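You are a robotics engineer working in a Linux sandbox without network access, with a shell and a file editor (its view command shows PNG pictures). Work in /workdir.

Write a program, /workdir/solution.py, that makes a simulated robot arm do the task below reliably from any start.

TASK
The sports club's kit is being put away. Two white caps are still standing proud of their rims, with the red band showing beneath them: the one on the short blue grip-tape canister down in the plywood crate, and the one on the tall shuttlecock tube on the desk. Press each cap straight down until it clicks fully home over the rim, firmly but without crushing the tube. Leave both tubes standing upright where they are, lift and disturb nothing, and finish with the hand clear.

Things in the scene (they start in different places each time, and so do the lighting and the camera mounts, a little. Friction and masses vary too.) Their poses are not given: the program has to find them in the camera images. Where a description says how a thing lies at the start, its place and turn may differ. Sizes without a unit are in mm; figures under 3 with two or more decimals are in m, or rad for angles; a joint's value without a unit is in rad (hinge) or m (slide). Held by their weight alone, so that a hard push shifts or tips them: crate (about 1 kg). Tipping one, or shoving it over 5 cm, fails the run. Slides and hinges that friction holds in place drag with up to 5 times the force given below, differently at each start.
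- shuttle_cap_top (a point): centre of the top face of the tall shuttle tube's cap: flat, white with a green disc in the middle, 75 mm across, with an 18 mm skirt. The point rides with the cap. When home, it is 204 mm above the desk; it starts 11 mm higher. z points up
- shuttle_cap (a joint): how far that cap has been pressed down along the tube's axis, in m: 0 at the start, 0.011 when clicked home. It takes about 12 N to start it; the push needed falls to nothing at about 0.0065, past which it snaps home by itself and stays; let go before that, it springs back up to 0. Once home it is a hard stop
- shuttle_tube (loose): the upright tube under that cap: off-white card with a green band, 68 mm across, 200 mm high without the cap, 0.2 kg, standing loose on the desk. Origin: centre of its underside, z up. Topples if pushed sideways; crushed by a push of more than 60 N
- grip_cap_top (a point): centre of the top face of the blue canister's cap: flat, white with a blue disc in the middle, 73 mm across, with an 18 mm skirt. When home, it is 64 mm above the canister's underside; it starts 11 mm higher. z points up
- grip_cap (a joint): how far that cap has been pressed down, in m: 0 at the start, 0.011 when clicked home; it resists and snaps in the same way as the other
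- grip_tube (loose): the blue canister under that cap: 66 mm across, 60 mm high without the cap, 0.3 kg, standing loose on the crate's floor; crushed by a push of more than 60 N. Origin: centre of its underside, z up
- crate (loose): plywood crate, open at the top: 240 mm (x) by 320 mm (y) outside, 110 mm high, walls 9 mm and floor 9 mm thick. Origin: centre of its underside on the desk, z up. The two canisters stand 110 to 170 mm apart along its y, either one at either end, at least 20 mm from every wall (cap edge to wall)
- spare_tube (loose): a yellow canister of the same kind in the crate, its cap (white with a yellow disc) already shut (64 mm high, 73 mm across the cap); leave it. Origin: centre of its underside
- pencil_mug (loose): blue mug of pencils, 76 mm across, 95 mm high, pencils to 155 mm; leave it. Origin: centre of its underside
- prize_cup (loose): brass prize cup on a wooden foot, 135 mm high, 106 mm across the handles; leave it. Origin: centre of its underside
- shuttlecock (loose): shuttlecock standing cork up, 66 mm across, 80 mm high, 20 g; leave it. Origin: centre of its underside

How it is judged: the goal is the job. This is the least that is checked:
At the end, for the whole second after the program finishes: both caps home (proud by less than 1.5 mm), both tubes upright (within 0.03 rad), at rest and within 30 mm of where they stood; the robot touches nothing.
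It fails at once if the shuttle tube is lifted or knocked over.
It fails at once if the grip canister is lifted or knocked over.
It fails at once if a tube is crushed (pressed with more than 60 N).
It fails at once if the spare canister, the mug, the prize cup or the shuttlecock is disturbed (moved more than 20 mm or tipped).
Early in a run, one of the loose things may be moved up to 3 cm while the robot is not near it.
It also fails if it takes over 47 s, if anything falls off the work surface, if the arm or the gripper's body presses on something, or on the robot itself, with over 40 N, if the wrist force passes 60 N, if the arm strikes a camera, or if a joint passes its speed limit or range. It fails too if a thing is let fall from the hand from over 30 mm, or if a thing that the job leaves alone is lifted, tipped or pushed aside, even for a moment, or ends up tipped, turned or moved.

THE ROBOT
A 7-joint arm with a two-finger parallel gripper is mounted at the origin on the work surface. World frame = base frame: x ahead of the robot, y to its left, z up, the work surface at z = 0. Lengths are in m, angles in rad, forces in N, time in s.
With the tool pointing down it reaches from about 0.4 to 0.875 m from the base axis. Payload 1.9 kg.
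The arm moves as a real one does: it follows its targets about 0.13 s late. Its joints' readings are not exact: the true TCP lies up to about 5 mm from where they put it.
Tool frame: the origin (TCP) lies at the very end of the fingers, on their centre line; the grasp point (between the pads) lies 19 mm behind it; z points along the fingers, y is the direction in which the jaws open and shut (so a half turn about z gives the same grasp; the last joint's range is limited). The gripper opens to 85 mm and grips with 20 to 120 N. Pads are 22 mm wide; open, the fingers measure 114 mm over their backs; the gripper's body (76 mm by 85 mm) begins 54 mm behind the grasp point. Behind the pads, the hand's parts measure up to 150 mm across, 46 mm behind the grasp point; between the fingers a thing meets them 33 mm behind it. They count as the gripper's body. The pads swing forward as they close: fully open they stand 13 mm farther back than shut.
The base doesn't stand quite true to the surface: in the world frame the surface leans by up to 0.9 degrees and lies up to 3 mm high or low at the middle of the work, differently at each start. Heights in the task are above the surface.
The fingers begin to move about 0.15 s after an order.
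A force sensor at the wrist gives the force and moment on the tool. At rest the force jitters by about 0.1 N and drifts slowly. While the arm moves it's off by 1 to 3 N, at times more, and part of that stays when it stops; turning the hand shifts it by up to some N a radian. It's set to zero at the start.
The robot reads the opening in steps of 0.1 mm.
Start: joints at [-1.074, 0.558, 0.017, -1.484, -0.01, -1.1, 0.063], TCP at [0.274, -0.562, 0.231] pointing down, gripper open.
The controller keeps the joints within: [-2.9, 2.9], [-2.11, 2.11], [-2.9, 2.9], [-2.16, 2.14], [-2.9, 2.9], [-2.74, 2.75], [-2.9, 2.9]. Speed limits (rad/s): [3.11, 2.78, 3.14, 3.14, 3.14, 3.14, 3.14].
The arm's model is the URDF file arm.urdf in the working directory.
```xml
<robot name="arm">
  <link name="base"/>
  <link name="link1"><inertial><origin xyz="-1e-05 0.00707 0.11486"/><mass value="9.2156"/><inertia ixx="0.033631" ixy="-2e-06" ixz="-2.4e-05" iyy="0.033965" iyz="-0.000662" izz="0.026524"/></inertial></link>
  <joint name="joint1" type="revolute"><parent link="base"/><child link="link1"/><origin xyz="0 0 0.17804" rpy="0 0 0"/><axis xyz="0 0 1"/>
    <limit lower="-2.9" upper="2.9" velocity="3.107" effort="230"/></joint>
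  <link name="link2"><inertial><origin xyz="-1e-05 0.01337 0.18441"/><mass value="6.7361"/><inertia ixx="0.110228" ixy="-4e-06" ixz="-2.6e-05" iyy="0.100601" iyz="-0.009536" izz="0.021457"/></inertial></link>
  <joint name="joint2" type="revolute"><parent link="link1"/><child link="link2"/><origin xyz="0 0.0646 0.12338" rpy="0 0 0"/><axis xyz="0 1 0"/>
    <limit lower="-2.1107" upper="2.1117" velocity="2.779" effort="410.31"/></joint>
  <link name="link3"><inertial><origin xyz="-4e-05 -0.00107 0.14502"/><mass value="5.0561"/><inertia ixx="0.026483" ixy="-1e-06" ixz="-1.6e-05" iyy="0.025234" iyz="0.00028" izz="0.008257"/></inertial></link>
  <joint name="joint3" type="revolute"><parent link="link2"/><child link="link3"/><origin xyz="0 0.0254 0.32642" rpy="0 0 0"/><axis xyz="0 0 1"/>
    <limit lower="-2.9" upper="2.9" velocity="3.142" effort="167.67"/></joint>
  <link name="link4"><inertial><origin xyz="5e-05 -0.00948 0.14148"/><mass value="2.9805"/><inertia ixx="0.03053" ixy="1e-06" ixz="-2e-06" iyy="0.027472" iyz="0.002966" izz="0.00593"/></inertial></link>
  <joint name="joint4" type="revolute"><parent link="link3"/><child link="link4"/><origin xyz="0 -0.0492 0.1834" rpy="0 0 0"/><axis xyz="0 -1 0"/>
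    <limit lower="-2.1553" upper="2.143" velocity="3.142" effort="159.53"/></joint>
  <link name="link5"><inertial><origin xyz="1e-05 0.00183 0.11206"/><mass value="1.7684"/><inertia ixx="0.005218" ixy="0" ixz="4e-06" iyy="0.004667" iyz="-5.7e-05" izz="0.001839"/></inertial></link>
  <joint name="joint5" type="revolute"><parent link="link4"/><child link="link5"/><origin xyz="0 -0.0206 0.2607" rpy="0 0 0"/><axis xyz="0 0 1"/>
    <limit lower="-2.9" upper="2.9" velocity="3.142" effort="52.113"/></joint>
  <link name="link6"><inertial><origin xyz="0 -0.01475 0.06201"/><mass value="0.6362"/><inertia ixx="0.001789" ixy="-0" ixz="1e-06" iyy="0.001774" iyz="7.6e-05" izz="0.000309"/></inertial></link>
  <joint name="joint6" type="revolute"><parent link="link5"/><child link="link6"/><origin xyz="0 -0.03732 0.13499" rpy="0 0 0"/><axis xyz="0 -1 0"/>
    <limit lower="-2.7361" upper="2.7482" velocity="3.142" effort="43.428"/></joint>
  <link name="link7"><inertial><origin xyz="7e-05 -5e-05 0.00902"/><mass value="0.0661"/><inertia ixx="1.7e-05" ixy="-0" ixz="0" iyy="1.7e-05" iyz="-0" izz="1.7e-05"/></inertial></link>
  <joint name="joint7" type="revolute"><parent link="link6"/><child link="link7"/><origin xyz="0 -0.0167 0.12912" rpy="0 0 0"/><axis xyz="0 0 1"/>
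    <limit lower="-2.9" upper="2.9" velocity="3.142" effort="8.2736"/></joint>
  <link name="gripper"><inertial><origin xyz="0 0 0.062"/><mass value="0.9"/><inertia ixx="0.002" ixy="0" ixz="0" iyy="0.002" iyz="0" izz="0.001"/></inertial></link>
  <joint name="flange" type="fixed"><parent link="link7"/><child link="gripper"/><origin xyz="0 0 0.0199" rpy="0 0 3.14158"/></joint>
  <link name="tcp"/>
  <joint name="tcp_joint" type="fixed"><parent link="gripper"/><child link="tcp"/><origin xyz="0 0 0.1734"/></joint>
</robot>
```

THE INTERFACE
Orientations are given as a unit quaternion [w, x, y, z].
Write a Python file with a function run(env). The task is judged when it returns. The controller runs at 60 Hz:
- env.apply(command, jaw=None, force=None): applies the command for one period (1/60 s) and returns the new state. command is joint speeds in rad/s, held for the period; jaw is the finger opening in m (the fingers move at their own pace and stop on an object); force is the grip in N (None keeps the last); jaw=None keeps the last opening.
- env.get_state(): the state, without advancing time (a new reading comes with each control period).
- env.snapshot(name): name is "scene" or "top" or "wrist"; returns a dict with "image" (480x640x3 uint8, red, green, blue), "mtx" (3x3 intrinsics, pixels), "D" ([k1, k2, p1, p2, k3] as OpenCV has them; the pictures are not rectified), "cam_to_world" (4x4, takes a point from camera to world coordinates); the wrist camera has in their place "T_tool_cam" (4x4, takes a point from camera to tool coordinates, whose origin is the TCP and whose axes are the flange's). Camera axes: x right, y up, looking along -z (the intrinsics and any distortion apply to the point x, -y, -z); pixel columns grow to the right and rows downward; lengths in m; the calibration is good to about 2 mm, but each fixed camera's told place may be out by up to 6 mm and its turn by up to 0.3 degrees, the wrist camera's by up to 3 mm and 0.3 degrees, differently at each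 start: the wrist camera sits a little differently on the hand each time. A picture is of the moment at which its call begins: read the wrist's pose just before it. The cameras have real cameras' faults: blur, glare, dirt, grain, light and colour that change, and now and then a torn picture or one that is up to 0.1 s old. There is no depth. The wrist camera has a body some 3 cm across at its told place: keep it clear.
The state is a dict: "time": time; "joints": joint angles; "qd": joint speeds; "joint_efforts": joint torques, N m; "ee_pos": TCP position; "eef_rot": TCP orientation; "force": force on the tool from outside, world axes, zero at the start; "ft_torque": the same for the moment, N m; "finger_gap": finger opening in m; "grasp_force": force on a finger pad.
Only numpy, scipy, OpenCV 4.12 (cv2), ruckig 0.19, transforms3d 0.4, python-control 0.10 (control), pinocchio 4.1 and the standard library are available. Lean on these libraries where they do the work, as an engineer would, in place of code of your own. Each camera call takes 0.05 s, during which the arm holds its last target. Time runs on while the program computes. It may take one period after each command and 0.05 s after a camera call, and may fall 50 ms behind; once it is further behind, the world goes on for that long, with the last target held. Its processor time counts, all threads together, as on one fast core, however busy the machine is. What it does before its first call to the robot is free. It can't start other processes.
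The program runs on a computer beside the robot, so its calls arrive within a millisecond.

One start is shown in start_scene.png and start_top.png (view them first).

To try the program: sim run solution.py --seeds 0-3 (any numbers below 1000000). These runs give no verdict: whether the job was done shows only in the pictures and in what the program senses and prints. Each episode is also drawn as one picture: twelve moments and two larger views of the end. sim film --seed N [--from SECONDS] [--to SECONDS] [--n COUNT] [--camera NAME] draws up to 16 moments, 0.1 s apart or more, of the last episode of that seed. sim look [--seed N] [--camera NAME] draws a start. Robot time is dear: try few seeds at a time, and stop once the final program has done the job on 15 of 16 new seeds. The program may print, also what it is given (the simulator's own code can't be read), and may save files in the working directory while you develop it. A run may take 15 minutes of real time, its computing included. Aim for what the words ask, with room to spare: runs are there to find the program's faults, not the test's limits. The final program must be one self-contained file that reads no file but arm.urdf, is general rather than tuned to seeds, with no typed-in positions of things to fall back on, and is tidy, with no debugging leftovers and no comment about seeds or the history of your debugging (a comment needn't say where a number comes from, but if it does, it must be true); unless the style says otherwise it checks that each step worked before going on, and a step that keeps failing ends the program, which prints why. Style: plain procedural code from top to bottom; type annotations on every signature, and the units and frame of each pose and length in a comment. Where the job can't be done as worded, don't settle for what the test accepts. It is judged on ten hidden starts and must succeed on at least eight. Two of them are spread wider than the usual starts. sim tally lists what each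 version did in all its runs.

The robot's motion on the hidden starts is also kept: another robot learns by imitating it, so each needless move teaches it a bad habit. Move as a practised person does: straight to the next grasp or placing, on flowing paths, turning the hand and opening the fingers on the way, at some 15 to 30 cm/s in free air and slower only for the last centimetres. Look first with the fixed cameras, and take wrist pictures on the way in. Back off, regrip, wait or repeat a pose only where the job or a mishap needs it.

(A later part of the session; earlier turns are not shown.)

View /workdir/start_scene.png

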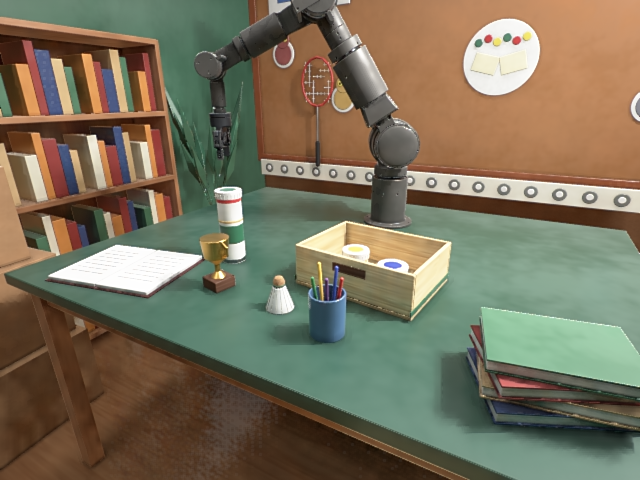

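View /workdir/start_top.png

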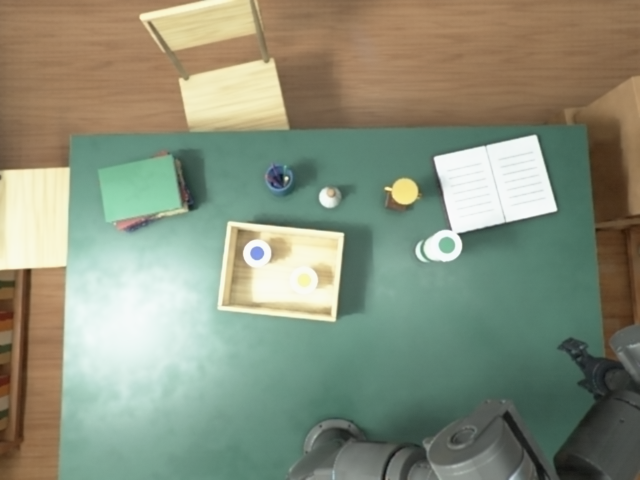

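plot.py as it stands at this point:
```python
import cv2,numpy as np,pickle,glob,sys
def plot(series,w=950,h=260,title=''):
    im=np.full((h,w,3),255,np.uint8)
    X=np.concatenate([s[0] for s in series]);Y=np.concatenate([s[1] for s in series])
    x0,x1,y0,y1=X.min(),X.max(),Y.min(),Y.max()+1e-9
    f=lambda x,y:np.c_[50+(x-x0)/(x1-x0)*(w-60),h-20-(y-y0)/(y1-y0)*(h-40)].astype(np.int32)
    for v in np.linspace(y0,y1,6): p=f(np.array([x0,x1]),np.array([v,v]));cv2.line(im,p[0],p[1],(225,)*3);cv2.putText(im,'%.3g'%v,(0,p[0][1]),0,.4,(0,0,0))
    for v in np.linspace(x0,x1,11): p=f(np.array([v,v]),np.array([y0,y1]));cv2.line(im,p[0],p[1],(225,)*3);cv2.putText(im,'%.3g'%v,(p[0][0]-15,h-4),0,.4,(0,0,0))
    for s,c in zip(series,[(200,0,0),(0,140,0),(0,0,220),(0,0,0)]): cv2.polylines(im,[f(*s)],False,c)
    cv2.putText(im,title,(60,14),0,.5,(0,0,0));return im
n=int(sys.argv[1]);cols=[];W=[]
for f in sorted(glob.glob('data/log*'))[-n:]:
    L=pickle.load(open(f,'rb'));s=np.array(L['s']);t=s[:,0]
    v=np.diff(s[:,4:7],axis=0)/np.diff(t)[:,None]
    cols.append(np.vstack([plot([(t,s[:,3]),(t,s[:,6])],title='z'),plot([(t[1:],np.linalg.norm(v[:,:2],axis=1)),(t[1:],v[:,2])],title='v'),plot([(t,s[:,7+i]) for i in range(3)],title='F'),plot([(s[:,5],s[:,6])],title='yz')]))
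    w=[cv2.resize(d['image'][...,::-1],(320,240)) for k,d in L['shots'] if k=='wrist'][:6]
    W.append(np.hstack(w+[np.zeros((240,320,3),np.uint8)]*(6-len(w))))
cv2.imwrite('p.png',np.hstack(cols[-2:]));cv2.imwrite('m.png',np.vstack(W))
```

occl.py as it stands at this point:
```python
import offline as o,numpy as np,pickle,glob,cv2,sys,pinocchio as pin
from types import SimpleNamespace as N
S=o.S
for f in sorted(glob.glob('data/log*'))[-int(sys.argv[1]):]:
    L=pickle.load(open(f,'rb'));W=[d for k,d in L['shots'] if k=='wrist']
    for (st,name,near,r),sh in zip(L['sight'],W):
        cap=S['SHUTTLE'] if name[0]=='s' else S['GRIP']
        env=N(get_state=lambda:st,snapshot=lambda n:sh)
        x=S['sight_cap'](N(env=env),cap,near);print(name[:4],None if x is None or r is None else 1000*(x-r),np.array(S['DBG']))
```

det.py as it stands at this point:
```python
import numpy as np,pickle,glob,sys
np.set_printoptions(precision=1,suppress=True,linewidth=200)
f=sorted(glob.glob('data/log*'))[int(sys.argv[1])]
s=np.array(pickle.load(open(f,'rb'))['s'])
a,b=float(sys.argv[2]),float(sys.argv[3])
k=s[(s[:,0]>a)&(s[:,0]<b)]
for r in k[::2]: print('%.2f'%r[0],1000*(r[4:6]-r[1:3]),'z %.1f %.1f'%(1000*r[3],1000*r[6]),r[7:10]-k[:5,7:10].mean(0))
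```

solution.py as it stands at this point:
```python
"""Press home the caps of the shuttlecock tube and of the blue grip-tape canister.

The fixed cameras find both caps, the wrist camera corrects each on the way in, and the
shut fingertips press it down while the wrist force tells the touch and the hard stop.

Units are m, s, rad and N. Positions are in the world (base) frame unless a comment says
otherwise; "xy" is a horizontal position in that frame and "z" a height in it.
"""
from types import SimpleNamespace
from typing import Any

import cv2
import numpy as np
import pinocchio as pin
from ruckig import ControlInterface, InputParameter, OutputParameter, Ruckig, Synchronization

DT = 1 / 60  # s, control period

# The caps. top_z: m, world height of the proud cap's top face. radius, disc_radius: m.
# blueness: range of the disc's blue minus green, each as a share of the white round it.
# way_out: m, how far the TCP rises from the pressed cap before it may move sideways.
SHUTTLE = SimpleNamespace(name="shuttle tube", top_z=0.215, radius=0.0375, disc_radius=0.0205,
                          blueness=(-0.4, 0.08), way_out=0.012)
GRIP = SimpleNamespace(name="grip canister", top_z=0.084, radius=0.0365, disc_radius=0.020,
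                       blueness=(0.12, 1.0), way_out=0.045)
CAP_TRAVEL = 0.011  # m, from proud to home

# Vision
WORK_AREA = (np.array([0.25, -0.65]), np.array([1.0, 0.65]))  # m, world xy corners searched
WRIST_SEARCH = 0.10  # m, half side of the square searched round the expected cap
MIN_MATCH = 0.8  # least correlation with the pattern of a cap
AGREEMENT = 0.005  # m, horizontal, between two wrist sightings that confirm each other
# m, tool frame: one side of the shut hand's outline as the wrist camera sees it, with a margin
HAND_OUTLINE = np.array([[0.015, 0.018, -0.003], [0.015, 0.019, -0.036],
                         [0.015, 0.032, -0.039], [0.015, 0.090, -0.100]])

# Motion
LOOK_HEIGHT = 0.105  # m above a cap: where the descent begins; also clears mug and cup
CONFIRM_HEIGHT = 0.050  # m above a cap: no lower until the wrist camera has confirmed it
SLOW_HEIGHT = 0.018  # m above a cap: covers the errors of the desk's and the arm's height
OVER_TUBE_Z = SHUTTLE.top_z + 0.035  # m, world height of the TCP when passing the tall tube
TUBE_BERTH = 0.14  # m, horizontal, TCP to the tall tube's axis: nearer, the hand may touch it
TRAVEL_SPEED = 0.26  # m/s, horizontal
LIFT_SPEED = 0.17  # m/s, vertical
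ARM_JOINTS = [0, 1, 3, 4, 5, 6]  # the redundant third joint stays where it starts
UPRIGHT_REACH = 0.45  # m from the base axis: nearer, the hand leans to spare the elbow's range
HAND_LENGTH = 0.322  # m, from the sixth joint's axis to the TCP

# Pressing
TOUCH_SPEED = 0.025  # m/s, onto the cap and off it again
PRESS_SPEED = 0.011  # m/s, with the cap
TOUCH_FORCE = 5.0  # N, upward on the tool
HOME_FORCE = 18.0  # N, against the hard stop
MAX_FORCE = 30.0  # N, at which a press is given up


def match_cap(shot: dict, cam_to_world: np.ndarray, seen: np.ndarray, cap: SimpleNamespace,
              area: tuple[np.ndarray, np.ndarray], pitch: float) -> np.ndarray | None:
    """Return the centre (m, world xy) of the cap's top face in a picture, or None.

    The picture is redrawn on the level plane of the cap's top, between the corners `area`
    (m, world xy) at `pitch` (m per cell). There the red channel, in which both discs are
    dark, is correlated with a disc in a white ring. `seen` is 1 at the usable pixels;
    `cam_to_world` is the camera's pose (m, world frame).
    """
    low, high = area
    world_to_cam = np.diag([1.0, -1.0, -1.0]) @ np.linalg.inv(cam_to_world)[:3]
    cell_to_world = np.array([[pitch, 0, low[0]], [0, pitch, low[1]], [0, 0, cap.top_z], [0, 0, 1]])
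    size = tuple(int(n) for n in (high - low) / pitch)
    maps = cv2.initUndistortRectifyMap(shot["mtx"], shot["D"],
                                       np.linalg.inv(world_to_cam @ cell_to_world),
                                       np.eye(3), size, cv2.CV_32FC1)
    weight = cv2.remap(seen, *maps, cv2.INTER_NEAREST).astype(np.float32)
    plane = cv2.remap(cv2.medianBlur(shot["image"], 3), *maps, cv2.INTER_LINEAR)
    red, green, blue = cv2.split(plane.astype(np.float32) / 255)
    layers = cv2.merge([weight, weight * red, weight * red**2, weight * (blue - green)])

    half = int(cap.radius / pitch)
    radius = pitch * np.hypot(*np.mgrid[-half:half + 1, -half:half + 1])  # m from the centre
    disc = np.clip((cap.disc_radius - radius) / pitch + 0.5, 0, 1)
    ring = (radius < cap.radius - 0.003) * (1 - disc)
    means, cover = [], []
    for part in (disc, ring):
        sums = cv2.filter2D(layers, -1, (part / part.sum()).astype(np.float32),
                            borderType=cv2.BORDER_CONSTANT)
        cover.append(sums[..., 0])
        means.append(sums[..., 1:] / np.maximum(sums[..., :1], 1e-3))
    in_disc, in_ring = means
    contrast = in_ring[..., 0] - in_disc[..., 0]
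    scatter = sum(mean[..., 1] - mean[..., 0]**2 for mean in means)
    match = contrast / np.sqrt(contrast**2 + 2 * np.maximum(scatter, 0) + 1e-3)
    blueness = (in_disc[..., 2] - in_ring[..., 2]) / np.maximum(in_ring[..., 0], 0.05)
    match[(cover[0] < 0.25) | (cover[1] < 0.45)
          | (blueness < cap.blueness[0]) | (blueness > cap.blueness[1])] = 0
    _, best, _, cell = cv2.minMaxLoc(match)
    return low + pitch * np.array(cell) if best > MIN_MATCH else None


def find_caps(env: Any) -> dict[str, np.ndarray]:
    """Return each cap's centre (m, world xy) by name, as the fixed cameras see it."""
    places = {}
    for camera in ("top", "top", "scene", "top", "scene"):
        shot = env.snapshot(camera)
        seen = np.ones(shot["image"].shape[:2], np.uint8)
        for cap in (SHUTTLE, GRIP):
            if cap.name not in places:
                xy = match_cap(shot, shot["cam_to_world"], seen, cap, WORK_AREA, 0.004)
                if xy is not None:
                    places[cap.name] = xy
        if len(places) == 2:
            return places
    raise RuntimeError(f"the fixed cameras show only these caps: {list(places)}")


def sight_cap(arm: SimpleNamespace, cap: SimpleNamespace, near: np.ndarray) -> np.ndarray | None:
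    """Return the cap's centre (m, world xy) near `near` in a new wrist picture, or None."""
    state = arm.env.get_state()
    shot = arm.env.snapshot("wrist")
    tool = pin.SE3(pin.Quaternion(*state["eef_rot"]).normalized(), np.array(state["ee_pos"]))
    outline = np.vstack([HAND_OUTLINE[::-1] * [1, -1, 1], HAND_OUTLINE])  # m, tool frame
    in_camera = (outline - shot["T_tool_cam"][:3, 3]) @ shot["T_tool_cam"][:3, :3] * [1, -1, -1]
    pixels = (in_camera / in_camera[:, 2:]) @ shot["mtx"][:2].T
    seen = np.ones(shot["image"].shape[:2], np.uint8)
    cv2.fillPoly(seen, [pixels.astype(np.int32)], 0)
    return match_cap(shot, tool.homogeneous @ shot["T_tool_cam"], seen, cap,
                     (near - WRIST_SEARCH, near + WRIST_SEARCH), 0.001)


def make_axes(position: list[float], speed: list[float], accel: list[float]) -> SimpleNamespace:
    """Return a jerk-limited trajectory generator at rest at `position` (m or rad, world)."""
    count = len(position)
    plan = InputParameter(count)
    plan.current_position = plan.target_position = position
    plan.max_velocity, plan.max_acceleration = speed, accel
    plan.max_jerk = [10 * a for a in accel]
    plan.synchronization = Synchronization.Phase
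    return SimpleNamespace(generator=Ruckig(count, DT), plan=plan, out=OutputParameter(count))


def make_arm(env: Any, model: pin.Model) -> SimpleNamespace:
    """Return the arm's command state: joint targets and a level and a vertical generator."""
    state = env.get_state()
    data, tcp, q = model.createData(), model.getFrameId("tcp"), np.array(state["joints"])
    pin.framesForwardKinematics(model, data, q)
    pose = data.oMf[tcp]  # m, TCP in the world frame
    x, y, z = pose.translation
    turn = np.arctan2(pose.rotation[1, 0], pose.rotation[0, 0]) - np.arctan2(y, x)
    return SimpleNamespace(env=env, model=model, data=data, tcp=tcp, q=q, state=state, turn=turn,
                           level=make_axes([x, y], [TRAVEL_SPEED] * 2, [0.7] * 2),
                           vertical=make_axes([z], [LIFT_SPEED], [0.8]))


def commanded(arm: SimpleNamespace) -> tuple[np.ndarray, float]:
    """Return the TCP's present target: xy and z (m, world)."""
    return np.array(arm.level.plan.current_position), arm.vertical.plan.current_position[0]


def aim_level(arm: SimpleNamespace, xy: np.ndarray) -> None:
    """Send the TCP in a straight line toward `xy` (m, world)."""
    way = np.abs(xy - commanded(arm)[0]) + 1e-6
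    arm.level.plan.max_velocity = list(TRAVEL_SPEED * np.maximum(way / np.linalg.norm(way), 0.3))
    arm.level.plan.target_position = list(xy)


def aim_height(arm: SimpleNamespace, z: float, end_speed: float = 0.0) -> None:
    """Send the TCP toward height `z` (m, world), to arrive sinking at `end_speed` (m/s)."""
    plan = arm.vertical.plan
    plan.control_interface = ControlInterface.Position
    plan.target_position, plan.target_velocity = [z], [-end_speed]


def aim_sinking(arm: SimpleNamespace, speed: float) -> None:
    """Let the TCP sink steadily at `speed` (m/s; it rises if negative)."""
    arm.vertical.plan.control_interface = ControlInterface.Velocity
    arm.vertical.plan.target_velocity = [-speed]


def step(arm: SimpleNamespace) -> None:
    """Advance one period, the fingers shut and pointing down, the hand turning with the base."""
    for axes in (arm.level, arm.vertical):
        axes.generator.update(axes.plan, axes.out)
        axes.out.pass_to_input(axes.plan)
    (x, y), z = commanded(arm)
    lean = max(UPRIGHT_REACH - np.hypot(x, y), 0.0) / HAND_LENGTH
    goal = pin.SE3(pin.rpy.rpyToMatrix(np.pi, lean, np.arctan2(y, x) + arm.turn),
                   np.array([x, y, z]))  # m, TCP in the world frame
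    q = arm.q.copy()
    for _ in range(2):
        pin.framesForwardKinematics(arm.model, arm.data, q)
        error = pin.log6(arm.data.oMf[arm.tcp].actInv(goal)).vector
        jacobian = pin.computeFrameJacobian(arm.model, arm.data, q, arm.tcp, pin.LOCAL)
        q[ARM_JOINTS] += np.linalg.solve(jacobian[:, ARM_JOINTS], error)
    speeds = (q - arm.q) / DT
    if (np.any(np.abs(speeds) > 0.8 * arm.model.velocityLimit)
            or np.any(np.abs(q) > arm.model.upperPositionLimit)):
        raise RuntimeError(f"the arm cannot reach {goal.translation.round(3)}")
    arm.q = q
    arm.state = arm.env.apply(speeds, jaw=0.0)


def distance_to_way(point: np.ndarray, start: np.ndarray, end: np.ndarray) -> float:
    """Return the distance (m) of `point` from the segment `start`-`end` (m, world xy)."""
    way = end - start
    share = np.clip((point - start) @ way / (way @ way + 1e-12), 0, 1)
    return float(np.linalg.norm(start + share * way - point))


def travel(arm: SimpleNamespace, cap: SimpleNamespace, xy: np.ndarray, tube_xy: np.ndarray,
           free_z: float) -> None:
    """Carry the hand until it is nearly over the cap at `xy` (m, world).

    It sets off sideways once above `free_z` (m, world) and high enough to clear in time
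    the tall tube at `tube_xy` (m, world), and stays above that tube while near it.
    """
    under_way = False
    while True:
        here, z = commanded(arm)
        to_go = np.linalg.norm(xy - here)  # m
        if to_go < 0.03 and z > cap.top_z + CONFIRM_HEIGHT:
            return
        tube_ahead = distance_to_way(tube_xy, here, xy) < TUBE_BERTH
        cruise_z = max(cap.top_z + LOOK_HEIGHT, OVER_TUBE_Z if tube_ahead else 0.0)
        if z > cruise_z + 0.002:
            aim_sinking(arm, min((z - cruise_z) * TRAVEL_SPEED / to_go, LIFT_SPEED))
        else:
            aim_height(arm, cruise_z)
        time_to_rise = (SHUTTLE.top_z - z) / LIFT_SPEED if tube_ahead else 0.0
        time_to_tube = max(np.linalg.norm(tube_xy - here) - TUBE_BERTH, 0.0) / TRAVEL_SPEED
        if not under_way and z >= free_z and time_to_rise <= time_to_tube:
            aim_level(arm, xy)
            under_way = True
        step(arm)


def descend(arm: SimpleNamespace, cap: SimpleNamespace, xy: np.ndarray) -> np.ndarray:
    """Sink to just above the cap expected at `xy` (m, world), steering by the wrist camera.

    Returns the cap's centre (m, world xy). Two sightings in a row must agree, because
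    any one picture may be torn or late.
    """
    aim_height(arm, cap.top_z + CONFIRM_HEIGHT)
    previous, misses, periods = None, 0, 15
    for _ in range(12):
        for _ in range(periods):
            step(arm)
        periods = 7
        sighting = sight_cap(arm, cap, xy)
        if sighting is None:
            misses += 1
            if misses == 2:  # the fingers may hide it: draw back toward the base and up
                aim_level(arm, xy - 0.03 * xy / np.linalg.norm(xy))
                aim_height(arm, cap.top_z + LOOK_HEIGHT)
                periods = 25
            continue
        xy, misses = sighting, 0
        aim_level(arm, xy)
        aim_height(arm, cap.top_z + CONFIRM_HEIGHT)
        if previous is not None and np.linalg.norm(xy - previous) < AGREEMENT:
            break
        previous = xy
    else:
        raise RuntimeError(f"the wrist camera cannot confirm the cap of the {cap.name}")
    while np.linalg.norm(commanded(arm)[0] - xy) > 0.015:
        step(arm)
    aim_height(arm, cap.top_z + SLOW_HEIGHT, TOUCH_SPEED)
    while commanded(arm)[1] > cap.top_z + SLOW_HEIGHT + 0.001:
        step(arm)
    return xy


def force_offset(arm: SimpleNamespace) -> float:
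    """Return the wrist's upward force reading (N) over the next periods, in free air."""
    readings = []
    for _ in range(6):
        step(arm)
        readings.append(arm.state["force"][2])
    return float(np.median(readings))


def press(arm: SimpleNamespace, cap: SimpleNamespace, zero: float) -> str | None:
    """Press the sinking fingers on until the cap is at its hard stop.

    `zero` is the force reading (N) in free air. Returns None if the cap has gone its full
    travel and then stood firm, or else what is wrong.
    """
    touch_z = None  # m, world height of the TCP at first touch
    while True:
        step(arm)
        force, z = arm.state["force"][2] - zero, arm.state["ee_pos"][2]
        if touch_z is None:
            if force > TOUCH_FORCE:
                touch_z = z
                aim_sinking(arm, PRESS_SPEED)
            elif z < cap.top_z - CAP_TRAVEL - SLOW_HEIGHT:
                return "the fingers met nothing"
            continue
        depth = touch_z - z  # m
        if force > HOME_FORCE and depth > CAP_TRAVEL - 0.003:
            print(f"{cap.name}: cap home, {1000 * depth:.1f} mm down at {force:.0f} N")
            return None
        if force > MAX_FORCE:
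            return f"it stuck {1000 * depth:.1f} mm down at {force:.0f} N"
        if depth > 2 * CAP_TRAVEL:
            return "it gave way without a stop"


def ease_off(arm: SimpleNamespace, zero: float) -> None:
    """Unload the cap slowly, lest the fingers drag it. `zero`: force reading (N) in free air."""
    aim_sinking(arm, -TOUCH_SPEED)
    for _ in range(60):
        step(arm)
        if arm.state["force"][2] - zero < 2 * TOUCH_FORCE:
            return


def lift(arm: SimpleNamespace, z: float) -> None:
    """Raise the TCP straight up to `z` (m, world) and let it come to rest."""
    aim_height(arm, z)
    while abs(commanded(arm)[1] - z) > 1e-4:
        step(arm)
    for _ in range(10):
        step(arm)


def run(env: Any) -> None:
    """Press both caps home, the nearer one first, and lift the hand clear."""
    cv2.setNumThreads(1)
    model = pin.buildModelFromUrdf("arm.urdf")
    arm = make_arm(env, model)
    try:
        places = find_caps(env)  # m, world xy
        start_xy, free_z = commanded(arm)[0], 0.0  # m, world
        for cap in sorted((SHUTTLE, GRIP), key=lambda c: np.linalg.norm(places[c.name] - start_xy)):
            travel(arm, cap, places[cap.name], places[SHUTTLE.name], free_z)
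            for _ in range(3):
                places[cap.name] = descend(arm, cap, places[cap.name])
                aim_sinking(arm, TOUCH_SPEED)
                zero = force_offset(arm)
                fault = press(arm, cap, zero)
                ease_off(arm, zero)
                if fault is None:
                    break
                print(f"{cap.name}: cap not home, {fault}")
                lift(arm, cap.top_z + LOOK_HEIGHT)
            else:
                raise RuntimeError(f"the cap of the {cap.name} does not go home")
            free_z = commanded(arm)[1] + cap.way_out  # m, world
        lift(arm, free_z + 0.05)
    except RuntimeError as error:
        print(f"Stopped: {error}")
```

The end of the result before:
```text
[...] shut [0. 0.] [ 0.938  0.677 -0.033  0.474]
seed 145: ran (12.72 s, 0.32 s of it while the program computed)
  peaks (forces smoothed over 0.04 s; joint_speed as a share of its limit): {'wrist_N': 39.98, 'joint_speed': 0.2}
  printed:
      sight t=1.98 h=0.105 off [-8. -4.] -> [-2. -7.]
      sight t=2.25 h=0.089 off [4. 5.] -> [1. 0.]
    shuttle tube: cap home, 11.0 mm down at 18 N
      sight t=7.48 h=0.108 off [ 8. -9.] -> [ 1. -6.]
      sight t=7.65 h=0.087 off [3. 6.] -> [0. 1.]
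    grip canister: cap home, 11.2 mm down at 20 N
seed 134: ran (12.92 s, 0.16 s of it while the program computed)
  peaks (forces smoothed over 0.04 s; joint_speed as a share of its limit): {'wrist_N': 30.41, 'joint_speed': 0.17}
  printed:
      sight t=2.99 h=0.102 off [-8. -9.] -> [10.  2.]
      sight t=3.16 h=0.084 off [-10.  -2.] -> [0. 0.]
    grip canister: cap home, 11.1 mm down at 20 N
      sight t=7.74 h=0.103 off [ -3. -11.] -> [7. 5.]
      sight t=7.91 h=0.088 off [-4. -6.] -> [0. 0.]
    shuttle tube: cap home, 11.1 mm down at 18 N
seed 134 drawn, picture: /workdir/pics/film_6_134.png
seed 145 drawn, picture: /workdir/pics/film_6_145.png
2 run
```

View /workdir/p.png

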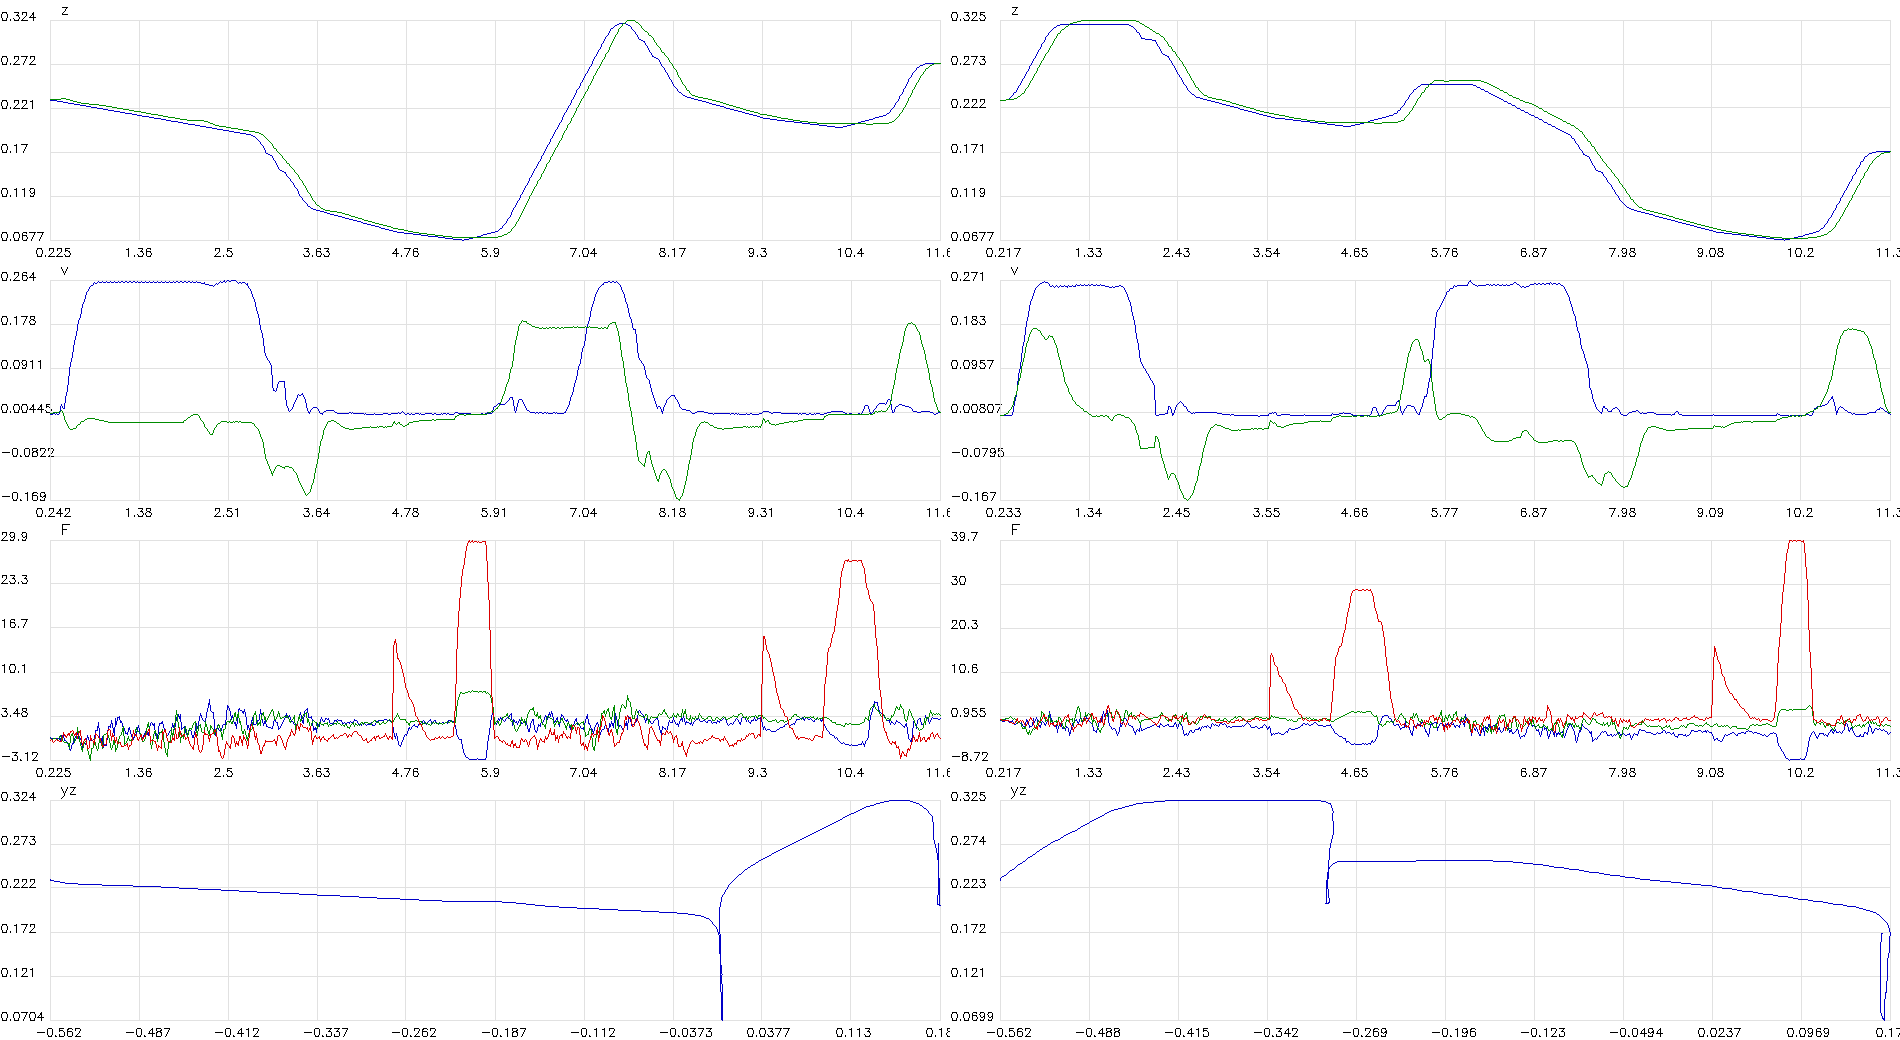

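```bash
cd /workdir; python - <<'E'
s=open('solution.py').read()
def R(a,b):
    global s
    assert s.count(a)==1,a
    s=s.replace(a,b)
R("PRESS_SPEED = 0.011  # m/s, with the cap\n","PRESS_SPEED = 0.014  # m/s, while the cap gives way\nSEAT_SPEED = 0.006  # m/s, against anything hard: the arm's lag overshoots the force\n")
R("HOME_FORCE = 18.0","HOME_FORCE = 16.0")
R("near + WRIST_SEARCH), 0.001)","near + WRIST_SEARCH), 0.0015)")
R("""                touch_z = z
                aim_sinking(arm, PRESS_SPEED)
""","""                touch_z = z
""")
R("""        if force > HOME_FORCE and depth > CAP_TRAVEL - 0.003:
""","""        nearly_home = depth > CAP_TRAVEL - 0.003
        aim_sinking(arm, SEAT_SPEED if nearly_home or force > HOME_FORCE else PRESS_SPEED)
        if nearly_home and force > HOME_FORCE:
""")
R("            for _ in range(3):\n","            for touch_speed in (TOUCH_SPEED, SEAT_SPEED):  # a second try may meet a hard cap\n")
R("                aim_sinking(arm, TOUCH_SPEED)\n","                aim_sinking(arm, touch_speed)\n")
open('solution.py','w').write(s)
E
cat solution.py wrap.txt > dev.py
cat dev.py - > dev_off.py <<'E'
_find=find_caps
def find_caps(env):
    return {k:v+0.038*v/np.linalg.norm(v) for k,v in _find(env).items()}
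E
sim run dev_off.py --seeds 145,116 ; python plot.py 2; python occl.py 2; python det.py -1 4.3 6
```

View /workdir/m.png

```text
seed 145: ran (14.97 s, 0.14 s of it while the program computed)
  peaks (forces smoothed over 0.04 s; joint_speed as a share of its limit): {'wrist_N': 25.4, 'joint_speed': 0.23}
  printed:
      sight t=1.93 h=0.106 off [-9. -5.] -> [-35.5  11. ]
      sight t=2.17 h=0.090 off [ 38. -13.] -> None
      sight t=2.34 h=0.069 off [ 33. -10.] -> None
      sight t=2.81 h=0.064 off [-16.  10.] -> [-5.5  2. ]
      sight t=2.98 h=0.085 off [-22.  14.] -> [ 5.  -2.5]
      sight t=3.14 h=0.101 off [-22.  14.] -> [0.5 0.5]
    shuttle tube: cap home, 11.1 mm down at 16 N
      sight t=8.76 h=0.108 off [ 7. -9.] -> [-32.5 -19. ]
      sight t=8.93 h=0.085 off [35. 18.] -> None
      sight t=9.09 h=0.064 off [31. 17.] -> None
      sight t=9.56 h=0.065 off [-25. -10.] -> [-1.  -2.5]
    grip canister: cap home, 11.1 mm down at 16 N
seed 116: ran (13.45 s)
  peaks (forces smoothed over 0.04 s; joint_speed as a share of its limit): {'wrist_N': 26.0, 'joint_speed': 0.15}
  printed:
      sight t=2.47 h=0.105 off [-8. -5.] -> [-29.5  -2.5]
      sight t=2.63 h=0.091 off [32.  2.] -> [2.  0.5]
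    shuttle tube: cap home, 11.0 mm down at 16 N
      sight t=7.37 h=0.108 off [ 6. -9.] -> [-28.  -17.5]
      sight t=7.53 h=0.084 off [31. 18.] -> None
      sight t=7.70 h=0.063 off [27. 17.] -> None
      sight t=8.17 h=0.072 off [-21.  -1.] -> [-1. -1.]
    grip canister: cap home, 11.1 mm down at 17 N
seed 116 drawn, picture: /workdir/pics/film_8_116.png
seed 145 drawn, picture: /workdir/pics/film_8_145.png
2 run
shut [0. 0.] [ 0.962  0.613 -0.197  0.308]
shut [0. 0.] [ 0.829  0.603 -0.174  0.26 ]
grip [0. 0.] [0.944 0.338 0.269 0.474]
grip None [0.495 0.198 0.124 0.142]
grip None [0.432 0.    0.126 0.123]
grip [0. 0.] [0.946 0.    0.342 0.571]
shut [0. 0.] [ 0.944  0.598 -0.064  0.456]
shut None [0.579 0.447 0.02  0.032]
shut None [0.6   0.439 0.027 0.04 ]
shut [0. 0.] [ 0.882  0.609 -0.055  0.432]
shut [0. 0.] [ 0.918  0.552 -0.061  0.476]
shut [0. 0.] [ 0.896  0.546 -0.067  0.466]
grip [0. 0.] [0.894 0.    0.268 0.361]
grip None [0. 0. 0. 0.]
grip None [0. 0. 0. 0.]
grip [0. 0.] [0.913 0.    0.305 0.371]
4.31 [1. 0.] z 223.3 227.9 [-0.3 -0.2 -0.2]
4.34 [0.9 0.1] z 222.4 226.9 [ 0.3  0.1 -0.3]
4.38 [0.8 0.1] z 221.6 226.0 [ 0.  -0.   0.5]
4.41 [0.8 0.2] z 220.8 225.0 [-0.1 -0.5  0.9]
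4.44 [0.7 0.2] z 219.9 224.0 [-0.2 -0.8  0.7]
4.47 [0.7 0.2] z 219.1 223.1 [-0.2 -0.4  0.1]
4.51 [0.7 0.2] z 218.3 222.2 [-0.3  0.1  0.2]
4.54 [0.6 0.3] z 217.4 221.3 [-0.5 -0.2  0.1]
4.58 [0.6 0.3] z 216.6 220.4 [-0.5 -0.6 -0.6]
4.61 [0.6 0.3] z 215.8 219.6 [-0.6  0.1 -0.6]
4.64 [0.6 0.3] z 214.9 218.7 [-1.1 -0.4 -0.2]
4.67 [0.6 0.3] z 214.1 217.9 [-0.8 -0.8 -0.1]
4.71 [0.6 0.3] z 213.3 217.0 [-0.2 -0.2 -0.1]
4.74 [0.6 0.3] z 212.4 216.2 [-0.  -0.   0.2]
4.78 [0.6 0.3] z 211.6 215.6 [-1.2  0.3 15.4]
4.81 [0.8 0.2] z 210.8 215.1 [-2.3  0.7 13.2]
4.84 [1.  0.1] z 210.2 214.7 [-2.2  0.2 12.6]
4.88 [1.1 0.1] z 209.8 214.0 [-1.6  0.1 10.4]
4.91 [1.  0.1] z 209.3 213.3 [-1.3 -0.2  9.1]
4.94 [0.9 0.2] z 208.8 212.6 [-1.3 -0.1  7.3]
4.97 [0.8 0.2] z 208.4 211.8 [-1.3  0.4  6. ]
5.01 [0.8 0.3] z 207.9 211.1 [-1.1  0.6  4.5]
5.04 [0.7 0.3] z 207.4 210.4 [-0.6  0.6  3.5]
5.08 [0.7 0.3] z 207.0 209.8 [-0.2 -0.2  1.9]
5.11 [0.6 0.4] z 206.5 209.1 [-0.4 -0.4  0.6]
5.14 [0.6 0.4] z 206.0 208.5 [-0.8  0.2 -0.2]
5.17 [0.5 0.4] z 205.6 207.9 [-0.2  0.1  0.1]
5.21 [0.5 0.5] z 205.1 207.4 [-0.4  0.4  0.1]
5.24 [0.5 0.5] z 204.8 206.9 [-0.5  0.2  0.1]
5.28 [0.4 0.2] z 204.6 206.5 [-0.5 -0.1 -0.2]
5.31 [ 0.3 -0.1] z 204.4 206.1 [-0.4 -0.4 -0. ]
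5.34 [ 0.3 -0.1] z 204.2 205.8 [-0.8  0.1  0.2]
5.38 [ 0.3 -0.1] z 204.0 205.5 [-0.5  0.1 -0.1]
5.41 [ 0.3 -0.1] z 203.8 205.2 [-0.4  0.1 -0.3]
5.44 [ 0.3 -0.1] z 203.6 205.1 [-0.4 -0.2  0. ]
5.47 [ 0.3 -0.2] z 203.4 204.9 [-0.2 -0.1 -0.2]
5.51 [ 0.3 -0.2] z 203.2 204.8 [-0.8  0.4  2.8]
5.54 [ 0.3 -0.2] z 203.0 204.7 [-1.1  0.4  5.2]
5.58 [ 0.4 -0.3] z 202.8 204.7 [-1.4  0.8  6.6]
5.61 [ 0.5 -0.4] z 202.6 204.7 [-1.5  0.7  7.8]
5.64 [ 0.6 -0.5] z 202.4 204.7 [-1.3  0.7  9.2]
5.67 [ 0.7 -0.5] z 202.2 204.7 [-1.7  1.  10.6]
5.71 [ 0.8 -0.6] z 202.0 204.7 [-2.   1.4 12.5]
5.74 [ 0.8 -0.7] z 201.8 204.7 [-2.1  1.3 13.9]
5.78 [ 0.9 -0.7] z 201.6 204.7 [-2.4  1.4 15.8]
5.81 [ 1.  -0.8] z 201.4 204.6 [-2.4  1.7 17.6]
5.84 [ 1.1 -0.9] z 201.6 204.6 [-2.7  1.8 19.2]
5.88 [ 1.1 -0.9] z 202.2 204.6 [-2.9  2.  20.3]
5.91 [ 1.1 -0.9] z 203.0 204.6 [-2.8  1.8 20.2]
5.94 [ 1.1 -0.9] z 203.8 204.6 [-2.9  1.7 20. ]
5.97 [ 1.1 -0.9] z 204.7 204.6 [-2.8  1.8 20.2]
```

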